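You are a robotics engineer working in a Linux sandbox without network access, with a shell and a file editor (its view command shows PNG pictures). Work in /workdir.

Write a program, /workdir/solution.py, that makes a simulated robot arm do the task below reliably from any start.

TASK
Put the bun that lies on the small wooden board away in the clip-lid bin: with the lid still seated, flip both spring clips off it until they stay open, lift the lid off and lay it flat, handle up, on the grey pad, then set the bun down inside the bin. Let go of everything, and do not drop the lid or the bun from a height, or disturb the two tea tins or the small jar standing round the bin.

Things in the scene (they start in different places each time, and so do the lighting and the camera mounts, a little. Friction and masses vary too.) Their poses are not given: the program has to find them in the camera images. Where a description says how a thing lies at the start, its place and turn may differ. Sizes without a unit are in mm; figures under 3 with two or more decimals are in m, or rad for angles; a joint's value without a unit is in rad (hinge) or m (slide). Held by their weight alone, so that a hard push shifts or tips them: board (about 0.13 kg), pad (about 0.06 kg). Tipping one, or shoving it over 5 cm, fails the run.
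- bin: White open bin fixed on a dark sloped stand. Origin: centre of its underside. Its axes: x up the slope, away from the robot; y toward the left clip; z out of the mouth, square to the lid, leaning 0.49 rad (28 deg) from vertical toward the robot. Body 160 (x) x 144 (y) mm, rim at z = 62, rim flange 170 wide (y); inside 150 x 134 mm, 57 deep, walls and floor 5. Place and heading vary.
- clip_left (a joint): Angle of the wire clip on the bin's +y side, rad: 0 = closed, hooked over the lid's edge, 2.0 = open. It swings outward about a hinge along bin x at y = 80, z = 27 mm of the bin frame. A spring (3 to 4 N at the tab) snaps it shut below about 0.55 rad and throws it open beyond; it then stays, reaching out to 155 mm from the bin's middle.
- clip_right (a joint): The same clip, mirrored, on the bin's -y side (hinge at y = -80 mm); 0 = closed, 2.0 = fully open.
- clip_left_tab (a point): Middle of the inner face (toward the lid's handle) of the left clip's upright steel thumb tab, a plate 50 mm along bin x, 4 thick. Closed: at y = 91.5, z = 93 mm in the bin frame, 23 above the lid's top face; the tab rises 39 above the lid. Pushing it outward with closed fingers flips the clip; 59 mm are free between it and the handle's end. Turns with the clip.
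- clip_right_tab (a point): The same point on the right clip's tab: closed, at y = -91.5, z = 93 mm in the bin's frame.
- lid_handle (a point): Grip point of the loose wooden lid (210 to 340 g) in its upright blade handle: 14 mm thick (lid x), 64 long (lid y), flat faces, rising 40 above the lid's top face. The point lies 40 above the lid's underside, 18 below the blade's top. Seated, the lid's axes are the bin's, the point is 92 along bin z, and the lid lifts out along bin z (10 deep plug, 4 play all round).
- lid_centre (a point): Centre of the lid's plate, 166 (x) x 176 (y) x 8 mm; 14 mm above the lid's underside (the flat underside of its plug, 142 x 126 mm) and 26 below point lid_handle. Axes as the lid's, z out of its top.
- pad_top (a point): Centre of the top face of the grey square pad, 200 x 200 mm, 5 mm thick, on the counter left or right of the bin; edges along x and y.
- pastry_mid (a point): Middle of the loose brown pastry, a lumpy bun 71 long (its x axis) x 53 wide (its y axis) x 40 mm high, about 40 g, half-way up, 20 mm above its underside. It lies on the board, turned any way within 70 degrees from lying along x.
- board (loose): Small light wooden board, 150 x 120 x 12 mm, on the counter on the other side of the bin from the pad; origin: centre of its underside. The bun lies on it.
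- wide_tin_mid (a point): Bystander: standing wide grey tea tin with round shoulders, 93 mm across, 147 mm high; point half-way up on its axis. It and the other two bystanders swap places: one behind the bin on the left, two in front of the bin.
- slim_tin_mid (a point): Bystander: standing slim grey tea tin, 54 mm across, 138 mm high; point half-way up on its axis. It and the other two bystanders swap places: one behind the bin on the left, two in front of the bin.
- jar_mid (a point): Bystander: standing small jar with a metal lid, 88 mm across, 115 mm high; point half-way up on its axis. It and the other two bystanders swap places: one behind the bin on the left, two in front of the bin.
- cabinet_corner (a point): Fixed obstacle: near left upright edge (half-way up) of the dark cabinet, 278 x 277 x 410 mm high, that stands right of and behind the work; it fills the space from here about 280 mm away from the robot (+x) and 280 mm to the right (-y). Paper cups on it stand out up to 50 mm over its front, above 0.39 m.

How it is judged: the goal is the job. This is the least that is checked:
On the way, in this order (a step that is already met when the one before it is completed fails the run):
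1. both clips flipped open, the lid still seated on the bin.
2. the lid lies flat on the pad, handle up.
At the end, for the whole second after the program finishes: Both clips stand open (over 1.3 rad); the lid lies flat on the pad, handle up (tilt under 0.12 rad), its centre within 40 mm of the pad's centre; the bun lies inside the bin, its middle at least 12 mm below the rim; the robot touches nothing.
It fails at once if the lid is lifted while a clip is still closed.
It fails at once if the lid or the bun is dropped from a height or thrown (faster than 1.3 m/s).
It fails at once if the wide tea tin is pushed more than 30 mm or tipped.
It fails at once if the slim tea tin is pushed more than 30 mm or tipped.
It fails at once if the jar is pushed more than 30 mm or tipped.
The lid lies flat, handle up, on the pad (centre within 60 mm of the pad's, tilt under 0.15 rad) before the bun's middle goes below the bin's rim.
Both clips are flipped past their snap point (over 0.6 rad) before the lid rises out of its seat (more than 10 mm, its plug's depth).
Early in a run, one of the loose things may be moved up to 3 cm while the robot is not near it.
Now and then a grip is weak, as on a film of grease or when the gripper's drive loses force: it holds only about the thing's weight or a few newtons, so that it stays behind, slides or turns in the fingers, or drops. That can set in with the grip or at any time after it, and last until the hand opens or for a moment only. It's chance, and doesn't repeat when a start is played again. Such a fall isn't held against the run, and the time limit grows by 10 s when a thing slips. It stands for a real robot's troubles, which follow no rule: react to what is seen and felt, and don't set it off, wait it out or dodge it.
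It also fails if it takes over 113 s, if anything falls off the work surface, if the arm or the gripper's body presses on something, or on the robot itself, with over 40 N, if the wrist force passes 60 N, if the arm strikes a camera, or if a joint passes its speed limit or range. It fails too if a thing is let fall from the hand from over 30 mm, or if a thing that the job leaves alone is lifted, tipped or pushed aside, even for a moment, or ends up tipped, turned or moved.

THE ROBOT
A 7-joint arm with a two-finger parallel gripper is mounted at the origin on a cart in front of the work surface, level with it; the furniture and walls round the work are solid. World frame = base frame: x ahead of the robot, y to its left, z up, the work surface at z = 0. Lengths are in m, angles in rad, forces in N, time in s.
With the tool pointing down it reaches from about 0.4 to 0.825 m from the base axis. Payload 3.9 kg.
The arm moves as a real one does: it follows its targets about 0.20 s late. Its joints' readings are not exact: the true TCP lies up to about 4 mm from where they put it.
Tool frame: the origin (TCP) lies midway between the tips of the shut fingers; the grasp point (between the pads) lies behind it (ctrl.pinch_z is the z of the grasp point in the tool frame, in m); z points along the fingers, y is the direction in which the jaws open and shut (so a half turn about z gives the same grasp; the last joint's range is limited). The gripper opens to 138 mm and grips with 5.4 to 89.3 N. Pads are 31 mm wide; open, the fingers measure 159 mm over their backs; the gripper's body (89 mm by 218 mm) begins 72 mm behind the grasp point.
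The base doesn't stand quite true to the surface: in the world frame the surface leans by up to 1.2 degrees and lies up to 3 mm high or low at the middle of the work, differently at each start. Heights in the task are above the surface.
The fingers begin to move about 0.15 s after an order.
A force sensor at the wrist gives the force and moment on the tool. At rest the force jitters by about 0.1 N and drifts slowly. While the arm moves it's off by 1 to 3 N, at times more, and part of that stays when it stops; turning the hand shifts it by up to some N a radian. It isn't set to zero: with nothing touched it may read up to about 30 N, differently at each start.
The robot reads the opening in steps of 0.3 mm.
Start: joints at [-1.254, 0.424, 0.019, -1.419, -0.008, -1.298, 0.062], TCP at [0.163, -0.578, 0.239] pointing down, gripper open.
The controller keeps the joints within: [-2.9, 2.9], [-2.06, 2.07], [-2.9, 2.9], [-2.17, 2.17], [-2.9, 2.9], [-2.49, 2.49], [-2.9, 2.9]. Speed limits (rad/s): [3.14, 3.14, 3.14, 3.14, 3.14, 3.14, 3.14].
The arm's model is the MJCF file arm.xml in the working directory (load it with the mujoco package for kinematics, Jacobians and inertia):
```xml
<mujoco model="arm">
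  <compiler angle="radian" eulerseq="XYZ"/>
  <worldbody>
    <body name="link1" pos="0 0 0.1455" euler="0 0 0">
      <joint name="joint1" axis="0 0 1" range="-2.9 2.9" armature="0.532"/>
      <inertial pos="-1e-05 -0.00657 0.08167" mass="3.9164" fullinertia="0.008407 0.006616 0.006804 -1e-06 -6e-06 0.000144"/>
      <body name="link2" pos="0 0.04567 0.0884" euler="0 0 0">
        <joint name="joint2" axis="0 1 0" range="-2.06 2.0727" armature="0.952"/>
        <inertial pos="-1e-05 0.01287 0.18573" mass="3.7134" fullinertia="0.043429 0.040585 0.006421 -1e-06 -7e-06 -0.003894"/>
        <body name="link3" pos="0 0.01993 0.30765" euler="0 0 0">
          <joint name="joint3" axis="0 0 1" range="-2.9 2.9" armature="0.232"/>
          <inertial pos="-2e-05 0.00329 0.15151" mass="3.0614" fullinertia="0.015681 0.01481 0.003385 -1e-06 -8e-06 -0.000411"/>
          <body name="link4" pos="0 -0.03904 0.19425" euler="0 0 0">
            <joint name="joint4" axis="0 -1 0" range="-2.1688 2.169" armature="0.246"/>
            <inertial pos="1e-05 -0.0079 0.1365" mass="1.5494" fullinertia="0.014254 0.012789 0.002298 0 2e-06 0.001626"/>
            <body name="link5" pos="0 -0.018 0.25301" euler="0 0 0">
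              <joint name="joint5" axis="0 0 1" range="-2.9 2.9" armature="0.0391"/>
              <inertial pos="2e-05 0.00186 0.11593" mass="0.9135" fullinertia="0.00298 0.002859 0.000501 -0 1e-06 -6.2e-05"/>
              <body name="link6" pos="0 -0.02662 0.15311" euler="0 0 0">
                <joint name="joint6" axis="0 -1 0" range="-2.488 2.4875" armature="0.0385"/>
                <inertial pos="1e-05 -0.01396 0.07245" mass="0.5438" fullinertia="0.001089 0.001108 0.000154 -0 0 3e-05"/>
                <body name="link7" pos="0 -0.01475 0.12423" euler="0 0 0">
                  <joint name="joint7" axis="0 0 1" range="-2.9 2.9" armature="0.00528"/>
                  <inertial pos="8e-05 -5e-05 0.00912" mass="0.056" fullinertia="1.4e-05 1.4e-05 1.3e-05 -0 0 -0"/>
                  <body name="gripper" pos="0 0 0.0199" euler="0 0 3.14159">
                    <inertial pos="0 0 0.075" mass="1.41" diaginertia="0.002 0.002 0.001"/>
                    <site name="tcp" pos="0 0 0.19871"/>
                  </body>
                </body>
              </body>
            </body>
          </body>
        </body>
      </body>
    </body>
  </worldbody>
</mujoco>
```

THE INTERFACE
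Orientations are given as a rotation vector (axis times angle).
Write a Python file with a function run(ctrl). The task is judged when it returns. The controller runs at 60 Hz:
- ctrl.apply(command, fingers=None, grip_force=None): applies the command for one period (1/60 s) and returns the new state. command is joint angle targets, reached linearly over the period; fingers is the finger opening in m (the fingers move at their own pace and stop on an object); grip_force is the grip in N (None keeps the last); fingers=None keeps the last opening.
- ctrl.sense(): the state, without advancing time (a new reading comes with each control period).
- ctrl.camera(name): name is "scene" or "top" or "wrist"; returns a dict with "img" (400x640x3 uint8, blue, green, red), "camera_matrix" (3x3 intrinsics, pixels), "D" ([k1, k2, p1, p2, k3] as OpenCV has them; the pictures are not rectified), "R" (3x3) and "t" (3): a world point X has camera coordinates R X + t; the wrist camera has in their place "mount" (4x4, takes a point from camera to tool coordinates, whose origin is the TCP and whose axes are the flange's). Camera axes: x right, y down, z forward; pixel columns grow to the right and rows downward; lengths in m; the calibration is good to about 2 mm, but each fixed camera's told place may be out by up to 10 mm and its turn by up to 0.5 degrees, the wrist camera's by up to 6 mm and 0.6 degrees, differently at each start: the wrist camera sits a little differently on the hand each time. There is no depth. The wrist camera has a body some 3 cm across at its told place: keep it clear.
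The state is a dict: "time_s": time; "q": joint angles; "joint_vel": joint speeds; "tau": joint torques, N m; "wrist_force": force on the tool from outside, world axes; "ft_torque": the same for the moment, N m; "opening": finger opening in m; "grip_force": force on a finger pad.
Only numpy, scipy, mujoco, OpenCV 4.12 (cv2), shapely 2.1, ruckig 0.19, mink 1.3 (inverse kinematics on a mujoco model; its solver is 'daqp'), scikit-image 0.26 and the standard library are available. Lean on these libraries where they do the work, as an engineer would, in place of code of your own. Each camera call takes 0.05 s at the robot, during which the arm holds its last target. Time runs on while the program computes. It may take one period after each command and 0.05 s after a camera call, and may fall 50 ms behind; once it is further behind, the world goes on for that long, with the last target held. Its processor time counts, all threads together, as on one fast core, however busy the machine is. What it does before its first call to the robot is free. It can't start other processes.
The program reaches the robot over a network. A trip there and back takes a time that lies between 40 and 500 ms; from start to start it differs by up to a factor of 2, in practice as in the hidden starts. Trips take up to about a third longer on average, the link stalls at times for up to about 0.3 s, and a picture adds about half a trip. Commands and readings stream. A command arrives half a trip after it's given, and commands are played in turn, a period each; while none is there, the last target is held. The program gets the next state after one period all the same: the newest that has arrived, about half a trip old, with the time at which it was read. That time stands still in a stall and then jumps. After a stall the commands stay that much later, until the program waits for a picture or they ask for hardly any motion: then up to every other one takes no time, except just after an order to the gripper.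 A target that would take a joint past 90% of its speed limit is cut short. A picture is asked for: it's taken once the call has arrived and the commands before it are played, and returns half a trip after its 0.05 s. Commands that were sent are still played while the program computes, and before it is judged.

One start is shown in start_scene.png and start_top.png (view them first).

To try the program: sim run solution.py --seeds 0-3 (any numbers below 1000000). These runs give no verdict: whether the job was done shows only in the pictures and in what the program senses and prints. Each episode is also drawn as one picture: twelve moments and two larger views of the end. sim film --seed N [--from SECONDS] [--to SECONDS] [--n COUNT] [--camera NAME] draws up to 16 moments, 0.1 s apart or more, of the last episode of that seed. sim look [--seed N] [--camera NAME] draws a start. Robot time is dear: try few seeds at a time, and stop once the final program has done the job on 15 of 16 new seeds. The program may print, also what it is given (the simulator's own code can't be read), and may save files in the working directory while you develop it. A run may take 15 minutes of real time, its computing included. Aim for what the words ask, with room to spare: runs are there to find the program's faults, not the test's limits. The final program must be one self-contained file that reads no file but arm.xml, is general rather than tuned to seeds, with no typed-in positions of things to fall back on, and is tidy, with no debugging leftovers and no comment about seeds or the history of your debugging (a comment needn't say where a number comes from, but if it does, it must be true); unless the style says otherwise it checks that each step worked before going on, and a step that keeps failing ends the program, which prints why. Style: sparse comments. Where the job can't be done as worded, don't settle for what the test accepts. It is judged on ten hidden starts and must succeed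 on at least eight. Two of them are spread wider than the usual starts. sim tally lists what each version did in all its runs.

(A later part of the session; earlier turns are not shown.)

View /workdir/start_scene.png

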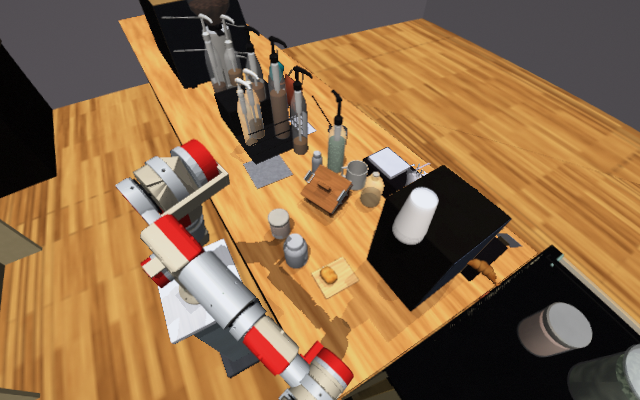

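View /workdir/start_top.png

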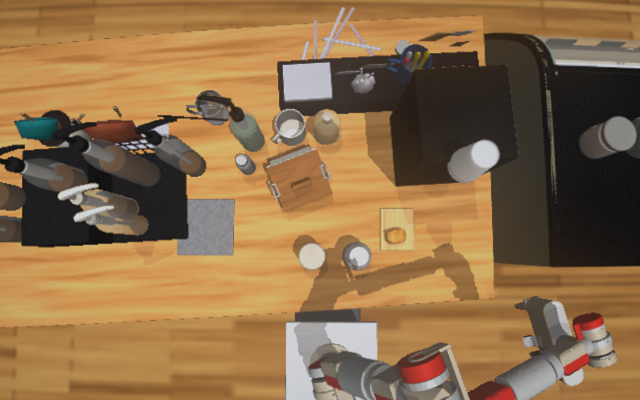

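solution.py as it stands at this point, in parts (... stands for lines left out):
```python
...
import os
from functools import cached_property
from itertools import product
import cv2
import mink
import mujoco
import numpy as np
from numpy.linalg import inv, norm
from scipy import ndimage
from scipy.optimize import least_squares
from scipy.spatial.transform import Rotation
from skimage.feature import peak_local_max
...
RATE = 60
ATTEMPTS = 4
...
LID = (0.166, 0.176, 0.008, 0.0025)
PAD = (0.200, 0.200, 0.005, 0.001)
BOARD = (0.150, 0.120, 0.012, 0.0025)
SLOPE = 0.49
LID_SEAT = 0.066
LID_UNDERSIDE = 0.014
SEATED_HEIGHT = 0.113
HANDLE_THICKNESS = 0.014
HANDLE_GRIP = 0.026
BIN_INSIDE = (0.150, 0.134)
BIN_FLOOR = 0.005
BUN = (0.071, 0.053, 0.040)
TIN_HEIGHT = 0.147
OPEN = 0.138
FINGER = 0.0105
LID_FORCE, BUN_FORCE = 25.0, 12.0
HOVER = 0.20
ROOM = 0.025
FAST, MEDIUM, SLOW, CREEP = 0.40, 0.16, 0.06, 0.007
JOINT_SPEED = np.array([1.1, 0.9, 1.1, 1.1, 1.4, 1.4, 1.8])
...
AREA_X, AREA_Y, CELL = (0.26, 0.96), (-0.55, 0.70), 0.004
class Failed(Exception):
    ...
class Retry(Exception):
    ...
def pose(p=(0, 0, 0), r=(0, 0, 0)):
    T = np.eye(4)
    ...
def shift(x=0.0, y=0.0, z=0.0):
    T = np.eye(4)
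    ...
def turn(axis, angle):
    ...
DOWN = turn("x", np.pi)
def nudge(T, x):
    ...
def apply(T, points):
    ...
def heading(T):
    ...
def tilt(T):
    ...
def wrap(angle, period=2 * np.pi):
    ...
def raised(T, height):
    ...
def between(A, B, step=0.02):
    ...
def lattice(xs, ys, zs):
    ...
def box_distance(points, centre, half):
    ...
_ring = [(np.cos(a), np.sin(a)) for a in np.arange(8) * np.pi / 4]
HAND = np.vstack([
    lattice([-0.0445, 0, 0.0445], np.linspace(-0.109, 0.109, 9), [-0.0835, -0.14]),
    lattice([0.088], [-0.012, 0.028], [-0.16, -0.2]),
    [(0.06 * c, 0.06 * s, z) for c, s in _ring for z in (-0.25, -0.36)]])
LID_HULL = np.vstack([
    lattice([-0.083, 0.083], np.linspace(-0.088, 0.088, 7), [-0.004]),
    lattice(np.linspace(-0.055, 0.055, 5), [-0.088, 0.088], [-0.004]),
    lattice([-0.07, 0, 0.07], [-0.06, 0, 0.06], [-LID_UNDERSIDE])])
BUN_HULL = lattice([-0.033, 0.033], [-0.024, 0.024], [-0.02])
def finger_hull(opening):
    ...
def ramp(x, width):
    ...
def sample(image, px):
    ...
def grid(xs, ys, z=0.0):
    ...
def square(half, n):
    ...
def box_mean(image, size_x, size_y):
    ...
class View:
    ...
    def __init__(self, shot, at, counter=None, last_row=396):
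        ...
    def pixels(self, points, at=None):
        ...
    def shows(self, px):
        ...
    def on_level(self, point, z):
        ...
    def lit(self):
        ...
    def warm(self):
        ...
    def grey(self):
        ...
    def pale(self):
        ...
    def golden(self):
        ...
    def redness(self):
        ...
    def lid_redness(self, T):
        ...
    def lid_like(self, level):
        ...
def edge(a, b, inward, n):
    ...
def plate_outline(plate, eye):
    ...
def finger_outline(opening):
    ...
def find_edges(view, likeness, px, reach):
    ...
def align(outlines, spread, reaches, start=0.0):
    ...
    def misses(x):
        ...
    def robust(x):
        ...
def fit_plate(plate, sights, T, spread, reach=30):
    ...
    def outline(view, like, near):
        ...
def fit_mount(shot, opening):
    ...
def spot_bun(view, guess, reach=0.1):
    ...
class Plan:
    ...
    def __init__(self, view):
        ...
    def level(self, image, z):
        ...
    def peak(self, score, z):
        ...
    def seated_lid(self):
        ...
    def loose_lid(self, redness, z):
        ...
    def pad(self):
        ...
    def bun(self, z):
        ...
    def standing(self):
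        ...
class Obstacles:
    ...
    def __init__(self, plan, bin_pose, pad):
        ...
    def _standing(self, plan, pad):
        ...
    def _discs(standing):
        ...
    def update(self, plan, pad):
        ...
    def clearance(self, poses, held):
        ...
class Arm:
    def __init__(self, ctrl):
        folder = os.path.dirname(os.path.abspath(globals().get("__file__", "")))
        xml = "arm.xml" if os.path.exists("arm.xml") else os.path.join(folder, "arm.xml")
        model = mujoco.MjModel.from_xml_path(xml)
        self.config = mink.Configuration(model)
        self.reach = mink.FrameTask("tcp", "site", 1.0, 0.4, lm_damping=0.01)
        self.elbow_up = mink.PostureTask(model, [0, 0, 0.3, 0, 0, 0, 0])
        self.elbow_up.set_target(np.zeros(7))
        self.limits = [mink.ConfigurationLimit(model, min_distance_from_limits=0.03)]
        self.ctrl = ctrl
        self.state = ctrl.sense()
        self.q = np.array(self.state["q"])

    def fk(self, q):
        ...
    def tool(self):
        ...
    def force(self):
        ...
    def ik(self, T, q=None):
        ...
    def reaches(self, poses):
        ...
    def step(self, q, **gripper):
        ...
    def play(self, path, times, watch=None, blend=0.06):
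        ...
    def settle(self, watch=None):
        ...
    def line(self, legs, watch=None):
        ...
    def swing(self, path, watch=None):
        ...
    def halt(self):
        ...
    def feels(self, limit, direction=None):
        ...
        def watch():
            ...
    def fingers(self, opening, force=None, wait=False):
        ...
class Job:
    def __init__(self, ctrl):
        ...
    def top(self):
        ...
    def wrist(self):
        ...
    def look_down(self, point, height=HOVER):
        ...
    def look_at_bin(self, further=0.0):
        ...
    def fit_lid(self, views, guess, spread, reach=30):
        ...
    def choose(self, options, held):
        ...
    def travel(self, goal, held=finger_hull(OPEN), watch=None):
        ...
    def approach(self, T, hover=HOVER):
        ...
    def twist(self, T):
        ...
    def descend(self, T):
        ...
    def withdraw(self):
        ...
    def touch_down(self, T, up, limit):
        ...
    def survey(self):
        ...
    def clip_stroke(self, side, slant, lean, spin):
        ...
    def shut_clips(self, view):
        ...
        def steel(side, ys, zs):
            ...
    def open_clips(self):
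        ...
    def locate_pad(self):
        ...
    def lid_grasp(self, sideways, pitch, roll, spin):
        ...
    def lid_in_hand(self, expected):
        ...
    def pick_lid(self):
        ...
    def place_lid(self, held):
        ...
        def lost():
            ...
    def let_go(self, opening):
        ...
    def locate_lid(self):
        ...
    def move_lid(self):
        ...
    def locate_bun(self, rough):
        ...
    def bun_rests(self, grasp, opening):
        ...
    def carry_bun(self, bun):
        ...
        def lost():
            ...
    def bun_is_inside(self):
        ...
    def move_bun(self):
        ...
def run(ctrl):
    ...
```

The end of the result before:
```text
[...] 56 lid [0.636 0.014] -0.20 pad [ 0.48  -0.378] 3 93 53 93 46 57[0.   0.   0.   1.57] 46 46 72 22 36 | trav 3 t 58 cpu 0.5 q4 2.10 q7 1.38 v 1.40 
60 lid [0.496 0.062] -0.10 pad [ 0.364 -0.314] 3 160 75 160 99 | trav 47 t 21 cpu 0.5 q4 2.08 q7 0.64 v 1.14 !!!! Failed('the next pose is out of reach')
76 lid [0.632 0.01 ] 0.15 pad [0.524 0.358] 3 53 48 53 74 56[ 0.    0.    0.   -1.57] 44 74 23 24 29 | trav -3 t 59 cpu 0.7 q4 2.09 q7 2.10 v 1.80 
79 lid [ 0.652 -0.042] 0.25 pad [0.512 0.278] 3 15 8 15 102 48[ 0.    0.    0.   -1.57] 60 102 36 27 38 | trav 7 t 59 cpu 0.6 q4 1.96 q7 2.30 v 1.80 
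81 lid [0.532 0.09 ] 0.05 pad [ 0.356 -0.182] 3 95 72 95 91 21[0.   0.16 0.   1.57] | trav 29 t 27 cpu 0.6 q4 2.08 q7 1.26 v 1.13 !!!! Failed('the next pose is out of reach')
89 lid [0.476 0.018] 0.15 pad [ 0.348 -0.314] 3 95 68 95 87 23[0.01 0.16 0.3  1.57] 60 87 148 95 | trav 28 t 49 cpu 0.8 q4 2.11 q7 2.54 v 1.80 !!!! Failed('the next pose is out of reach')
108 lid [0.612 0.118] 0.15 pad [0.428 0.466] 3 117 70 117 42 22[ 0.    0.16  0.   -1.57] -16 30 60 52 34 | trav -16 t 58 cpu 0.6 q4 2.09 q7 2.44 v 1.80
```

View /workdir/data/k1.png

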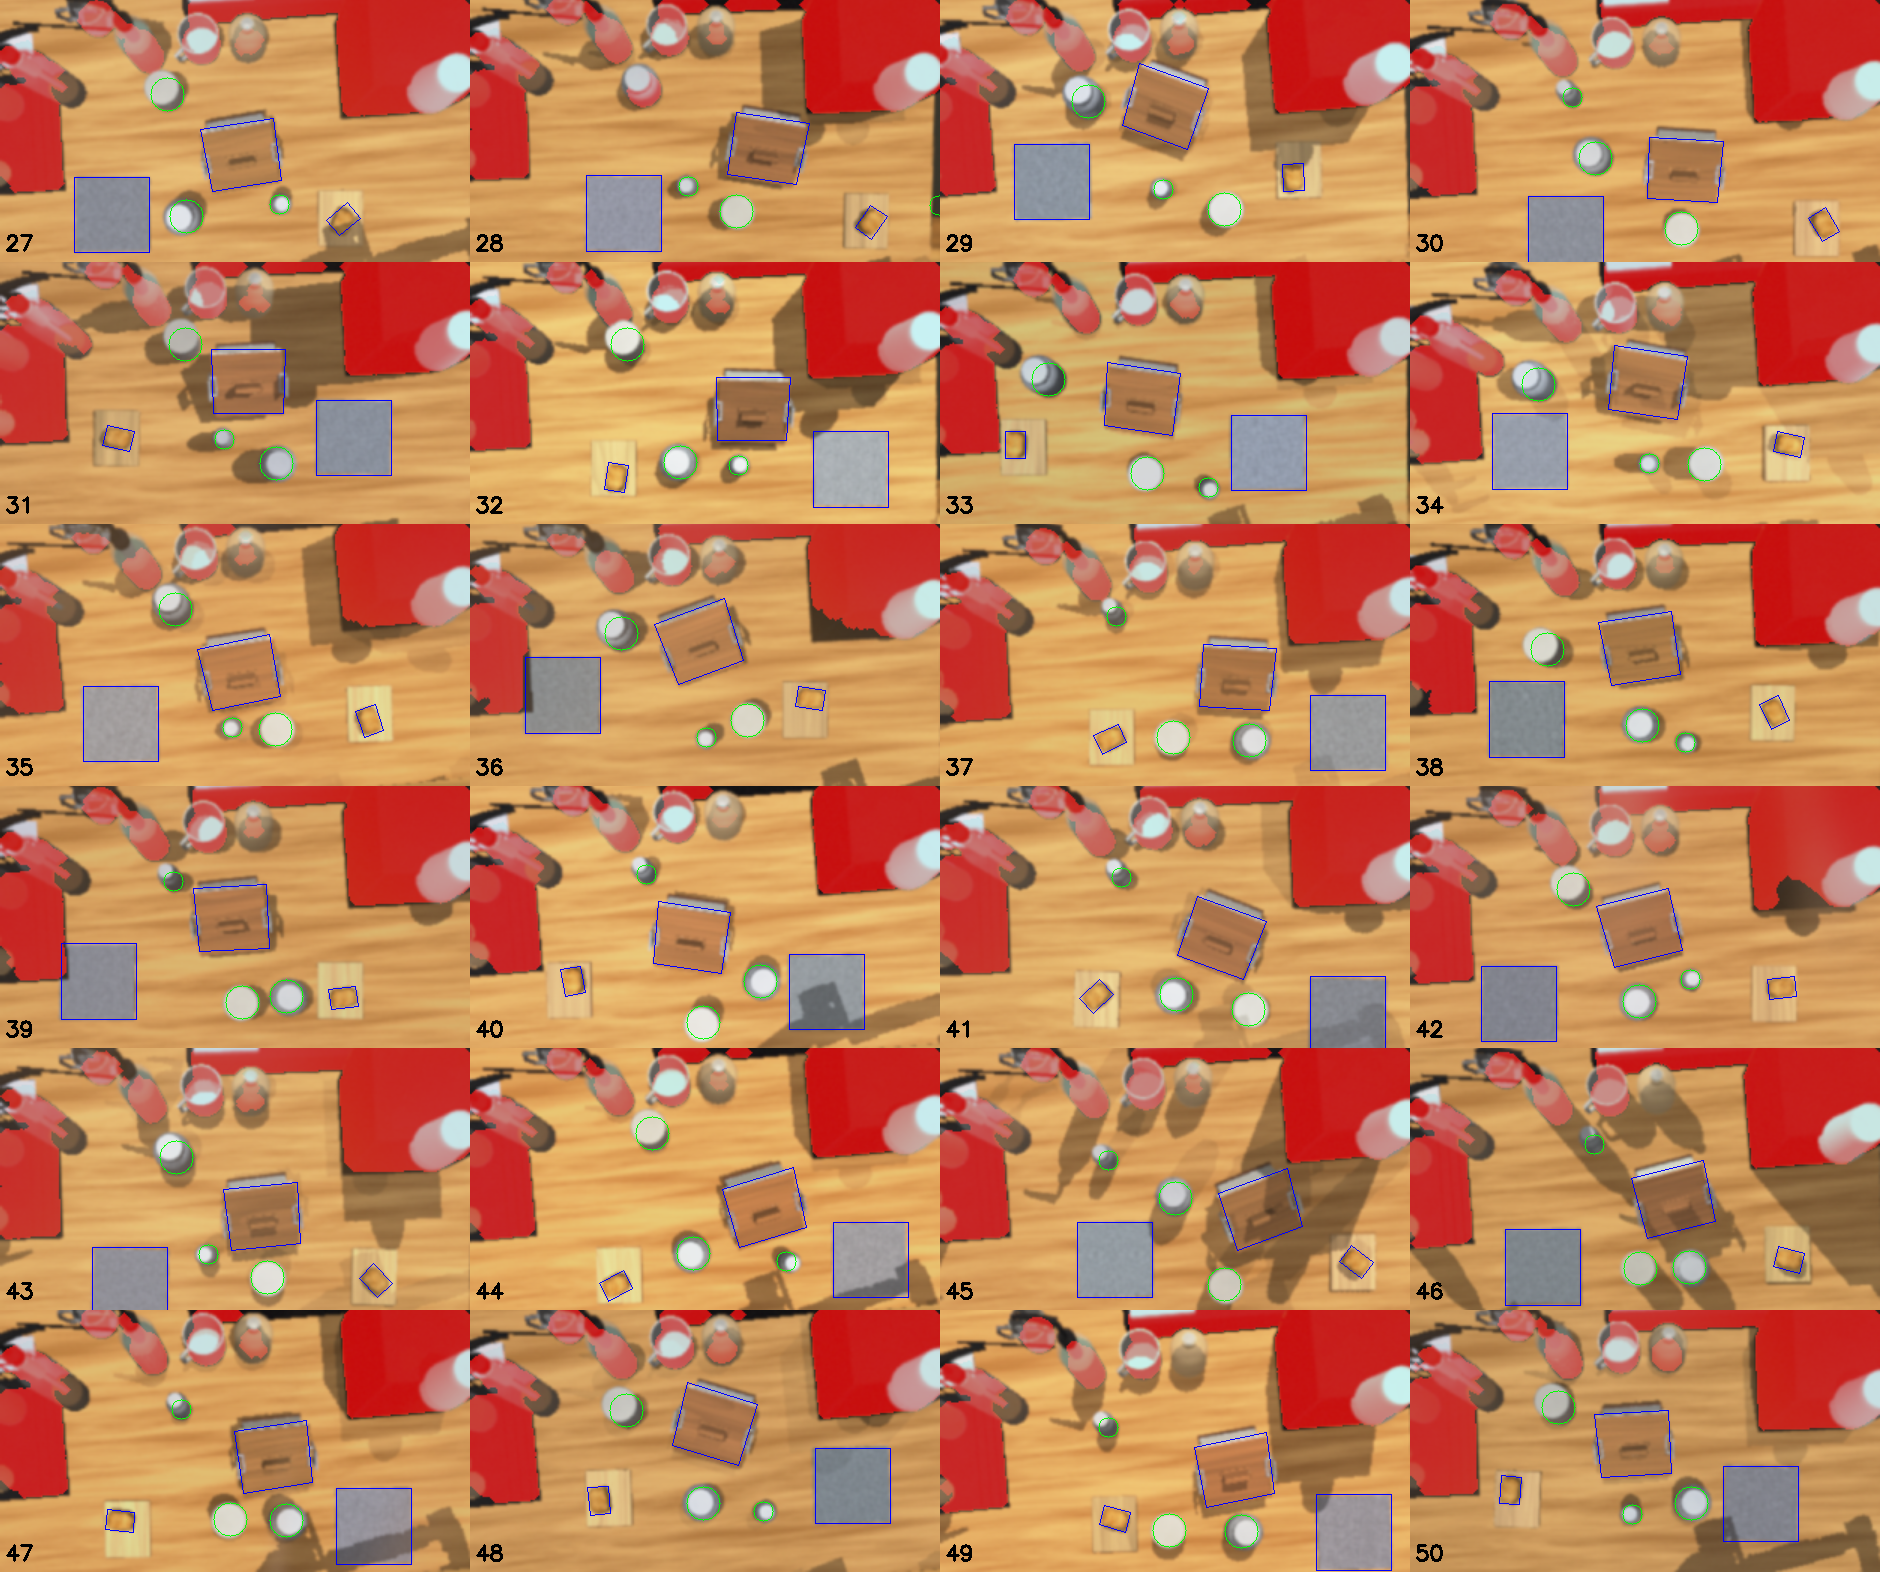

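```bash
cd /workdir; sed -i 's/\[0, 0, 0.3, 0, 0, 0, 0\]/[0, 0, 0.003, 0, 0, 0, 0]/' solution.py; python - <<'E'
import sys,pickle,glob,time; sys.path.insert(0,'/workdir')
from solution import *
np.set_printoptions(precision=2,suppress=True,linewidth=150)
class C:
    def sense(s): return {'q':np.zeros(7)}
a=Arm(C())
for name,f,rs in (('down',lambda r:shift(r,0,.033)@DOWN,np.arange(.46,.33,-.01)),('tilt',lambda r:shift(r,0,.125)@turn('y',-.33)@turn('z',1.57)@DOWN,np.arange(.53,.41,-.01))):
    q=None
    for r in rs:
        t=time.process_time(); q1=a.ik(f(r)); t=time.process_time()-t; q=a.ik(f(r),q); print(name,round(r,2),q1,q,round(t*1e3,1))
c=pickle.load(open(glob.glob('/workdir/data/probe_*')[0],'rb'))['top']; S=np.eye(4);S[:3,:3]=c['R'];S[:3,3]=c['t']
for i,P in ((36,(.65,-.25)),(42,(.66,-.33)),(35,(.69,-.25)),(7,(.66,-.25))):
    V=View(dict(c,img=cv2.imread(f'/workdir/pics/look_{i}.png')),inv(S)); px=V.pixels(square(.012,3)+[*P,0]); print(i,sample(V.warm,px).ravel(),sample(V.light,px).ravel()/V.counter['light'])
R=[]
for i in range(3,111):
    V=View(dict(c,img=cv2.imread(f'/workdir/pics/look_{i}.png')),inv(S)); p=Plan(V); w=p.level(V.warm,0)[:80,:230]; l=p.level(V.light,0)[:80,:230]/V.counter['light']
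    m=ndimage.binary_erosion(w>.85,iterations=2); b=ndimage.binary_erosion((w>.45)&(w<.8),iterations=2)
    R.append((np.percentile(l[m],.2),np.percentile(l[b],3) if b.any() else 9,np.median(w[b]) if b.any() else 9))
print(np.percentile(R,[0,5,50,90],axis=0))
E
```

```text
down 0.46 [ 0.07  0.42 -0.   -2.04  0.   -0.68  0.07] [ 0.07  0.42 -0.   -2.04  0.   -0.68  0.07] 1.8
down 0.45 [ 0.08  0.41 -0.01 -2.07  0.   -0.67  0.07] [ 0.07  0.41 -0.   -2.07  0.   -0.67  0.07] 0.6
down 0.44 [ 0.08  0.39 -0.   -2.09  0.   -0.66  0.07] [ 0.08  0.39 -0.   -2.1   0.   -0.66  0.07] 0.6
down 0.43 [ 0.08  0.38 -0.01 -2.12  0.01 -0.64  0.07] [ 0.08  0.38 -0.   -2.12  0.   -0.64  0.08] 0.6
down 0.42 [ 0.1   0.37 -0.03 -2.14  0.02 -0.63  0.06] [ 0.1   0.37 -0.03 -2.14  0.02 -0.63  0.06] 0.6
down 0.41 [ 0.21  0.38 -0.16 -2.14  0.1  -0.63 -0.02] [ 0.21  0.38 -0.16 -2.14  0.1  -0.63 -0.02] 0.5
down 0.4 [ 0.31  0.39 -0.29 -2.14  0.18 -0.63 -0.1 ] [ 0.31  0.39 -0.29 -2.14  0.18 -0.63 -0.1 ] 0.5
down 0.39 [ 0.42  0.42 -0.42 -2.14  0.28 -0.64 -0.19] [ 0.42  0.42 -0.42 -2.14  0.28 -0.64 -0.19] 0.5
down 0.38 [ 0.52  0.45 -0.55 -2.14  0.38 -0.65 -0.29] [ 0.52  0.45 -0.55 -2.14  0.38 -0.65 -0.29] 0.6
down 0.37 [ 0.63  0.49 -0.69 -2.14  0.5  -0.67 -0.4 ] [ 0.62  0.49 -0.69 -2.14  0.5  -0.67 -0.4 ] 0.6
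down 0.36 [ 0.72  0.55 -0.83 -2.14  0.64 -0.71 -0.54] [ 0.72  0.55 -0.83 -2.14  0.64 -0.71 -0.54] 0.7
down 0.35 None None 1.9
down 0.34 None None 1.9
tilt 0.53 [ 0.09  0.24 -0.01 -2.08 -0.05 -0.5  -1.45] [ 0.09  0.24 -0.01 -2.08 -0.05 -0.5  -1.45] 0.6
tilt 0.52 [ 0.08  0.22 -0.   -2.1  -0.05 -0.49 -1.45] [ 0.08  0.22 -0.   -2.1  -0.05 -0.49 -1.45] 0.7
tilt 0.51 [ 0.09  0.2  -0.01 -2.12 -0.05 -0.49 -1.45] [ 0.08  0.2  -0.   -2.12 -0.06 -0.49 -1.44] 0.7
tilt 0.5 [ 0.13  0.19 -0.05 -2.14 -0.04 -0.48 -1.46] [ 0.13  0.19 -0.05 -2.14 -0.04 -0.48 -1.46] 0.7
tilt 0.49 [ 0.25  0.2  -0.18 -2.14  0.02 -0.48 -1.51] [ 0.25  0.2  -0.18 -2.14  0.02 -0.48 -1.51] 0.5
tilt 0.48 [ 0.37  0.2  -0.31 -2.14  0.08 -0.48 -1.57] [ 0.37  0.2  -0.31 -2.14  0.08 -0.48 -1.57] 0.5
tilt 0.47 [ 0.49  0.22 -0.45 -2.14  0.15 -0.48 -1.63] [ 0.49  0.22 -0.45 -2.14  0.15 -0.48 -1.63] 1.0
tilt 0.46 [ 0.62  0.23 -0.59 -2.14  0.23 -0.49 -1.69] [ 0.62  0.23 -0.59 -2.14  0.23 -0.49 -1.69] 1.1
tilt 0.45 [ 0.74  0.26 -0.73 -2.14  0.32 -0.5  -1.77] [ 0.74  0.26 -0.73 -2.14  0.32 -0.5  -1.77] 1.3
tilt 0.44 [ 0.86  0.3  -0.87 -2.14  0.44 -0.51 -1.87] [ 0.86  0.3  -0.87 -2.14  0.44 -0.51 -1.87] 0.7
tilt 0.43 None None 2.5
tilt 0.42 None None 2.9
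tilt 0.41 None None 2.4
36 [0.97 0.99 0.97 0.72 0.74 0.72 0.73 0.66 0.7 ] [0.98 0.98 0.98 0.36 0.36 0.36 0.34 0.36 0.36]
42 [0.6  0.58 0.61 0.57 0.61 0.6  0.54 0.59 0.56] [0.41 0.38 0.36 0.41 0.39 0.36 0.41 0.38 0.36]
35 [0.76 0.76 0.69 0.71 0.69 0.69 0.66 0.64 0.71] [0.36 0.34 0.34 0.32 0.33 0.33 0.32 0.33 0.33]
7 [0.83 0.84 0.84 0.47 0.48 0.47 0.46 0.49 0.46] [0.7  0.71 0.72 0.32 0.33 0.33 0.32 0.33 0.34]
[[0.49 0.42 0.54]
 [0.52 0.51 0.57]
 [0.65 1.03 0.66]
 [0.85 1.31 0.77]]
```

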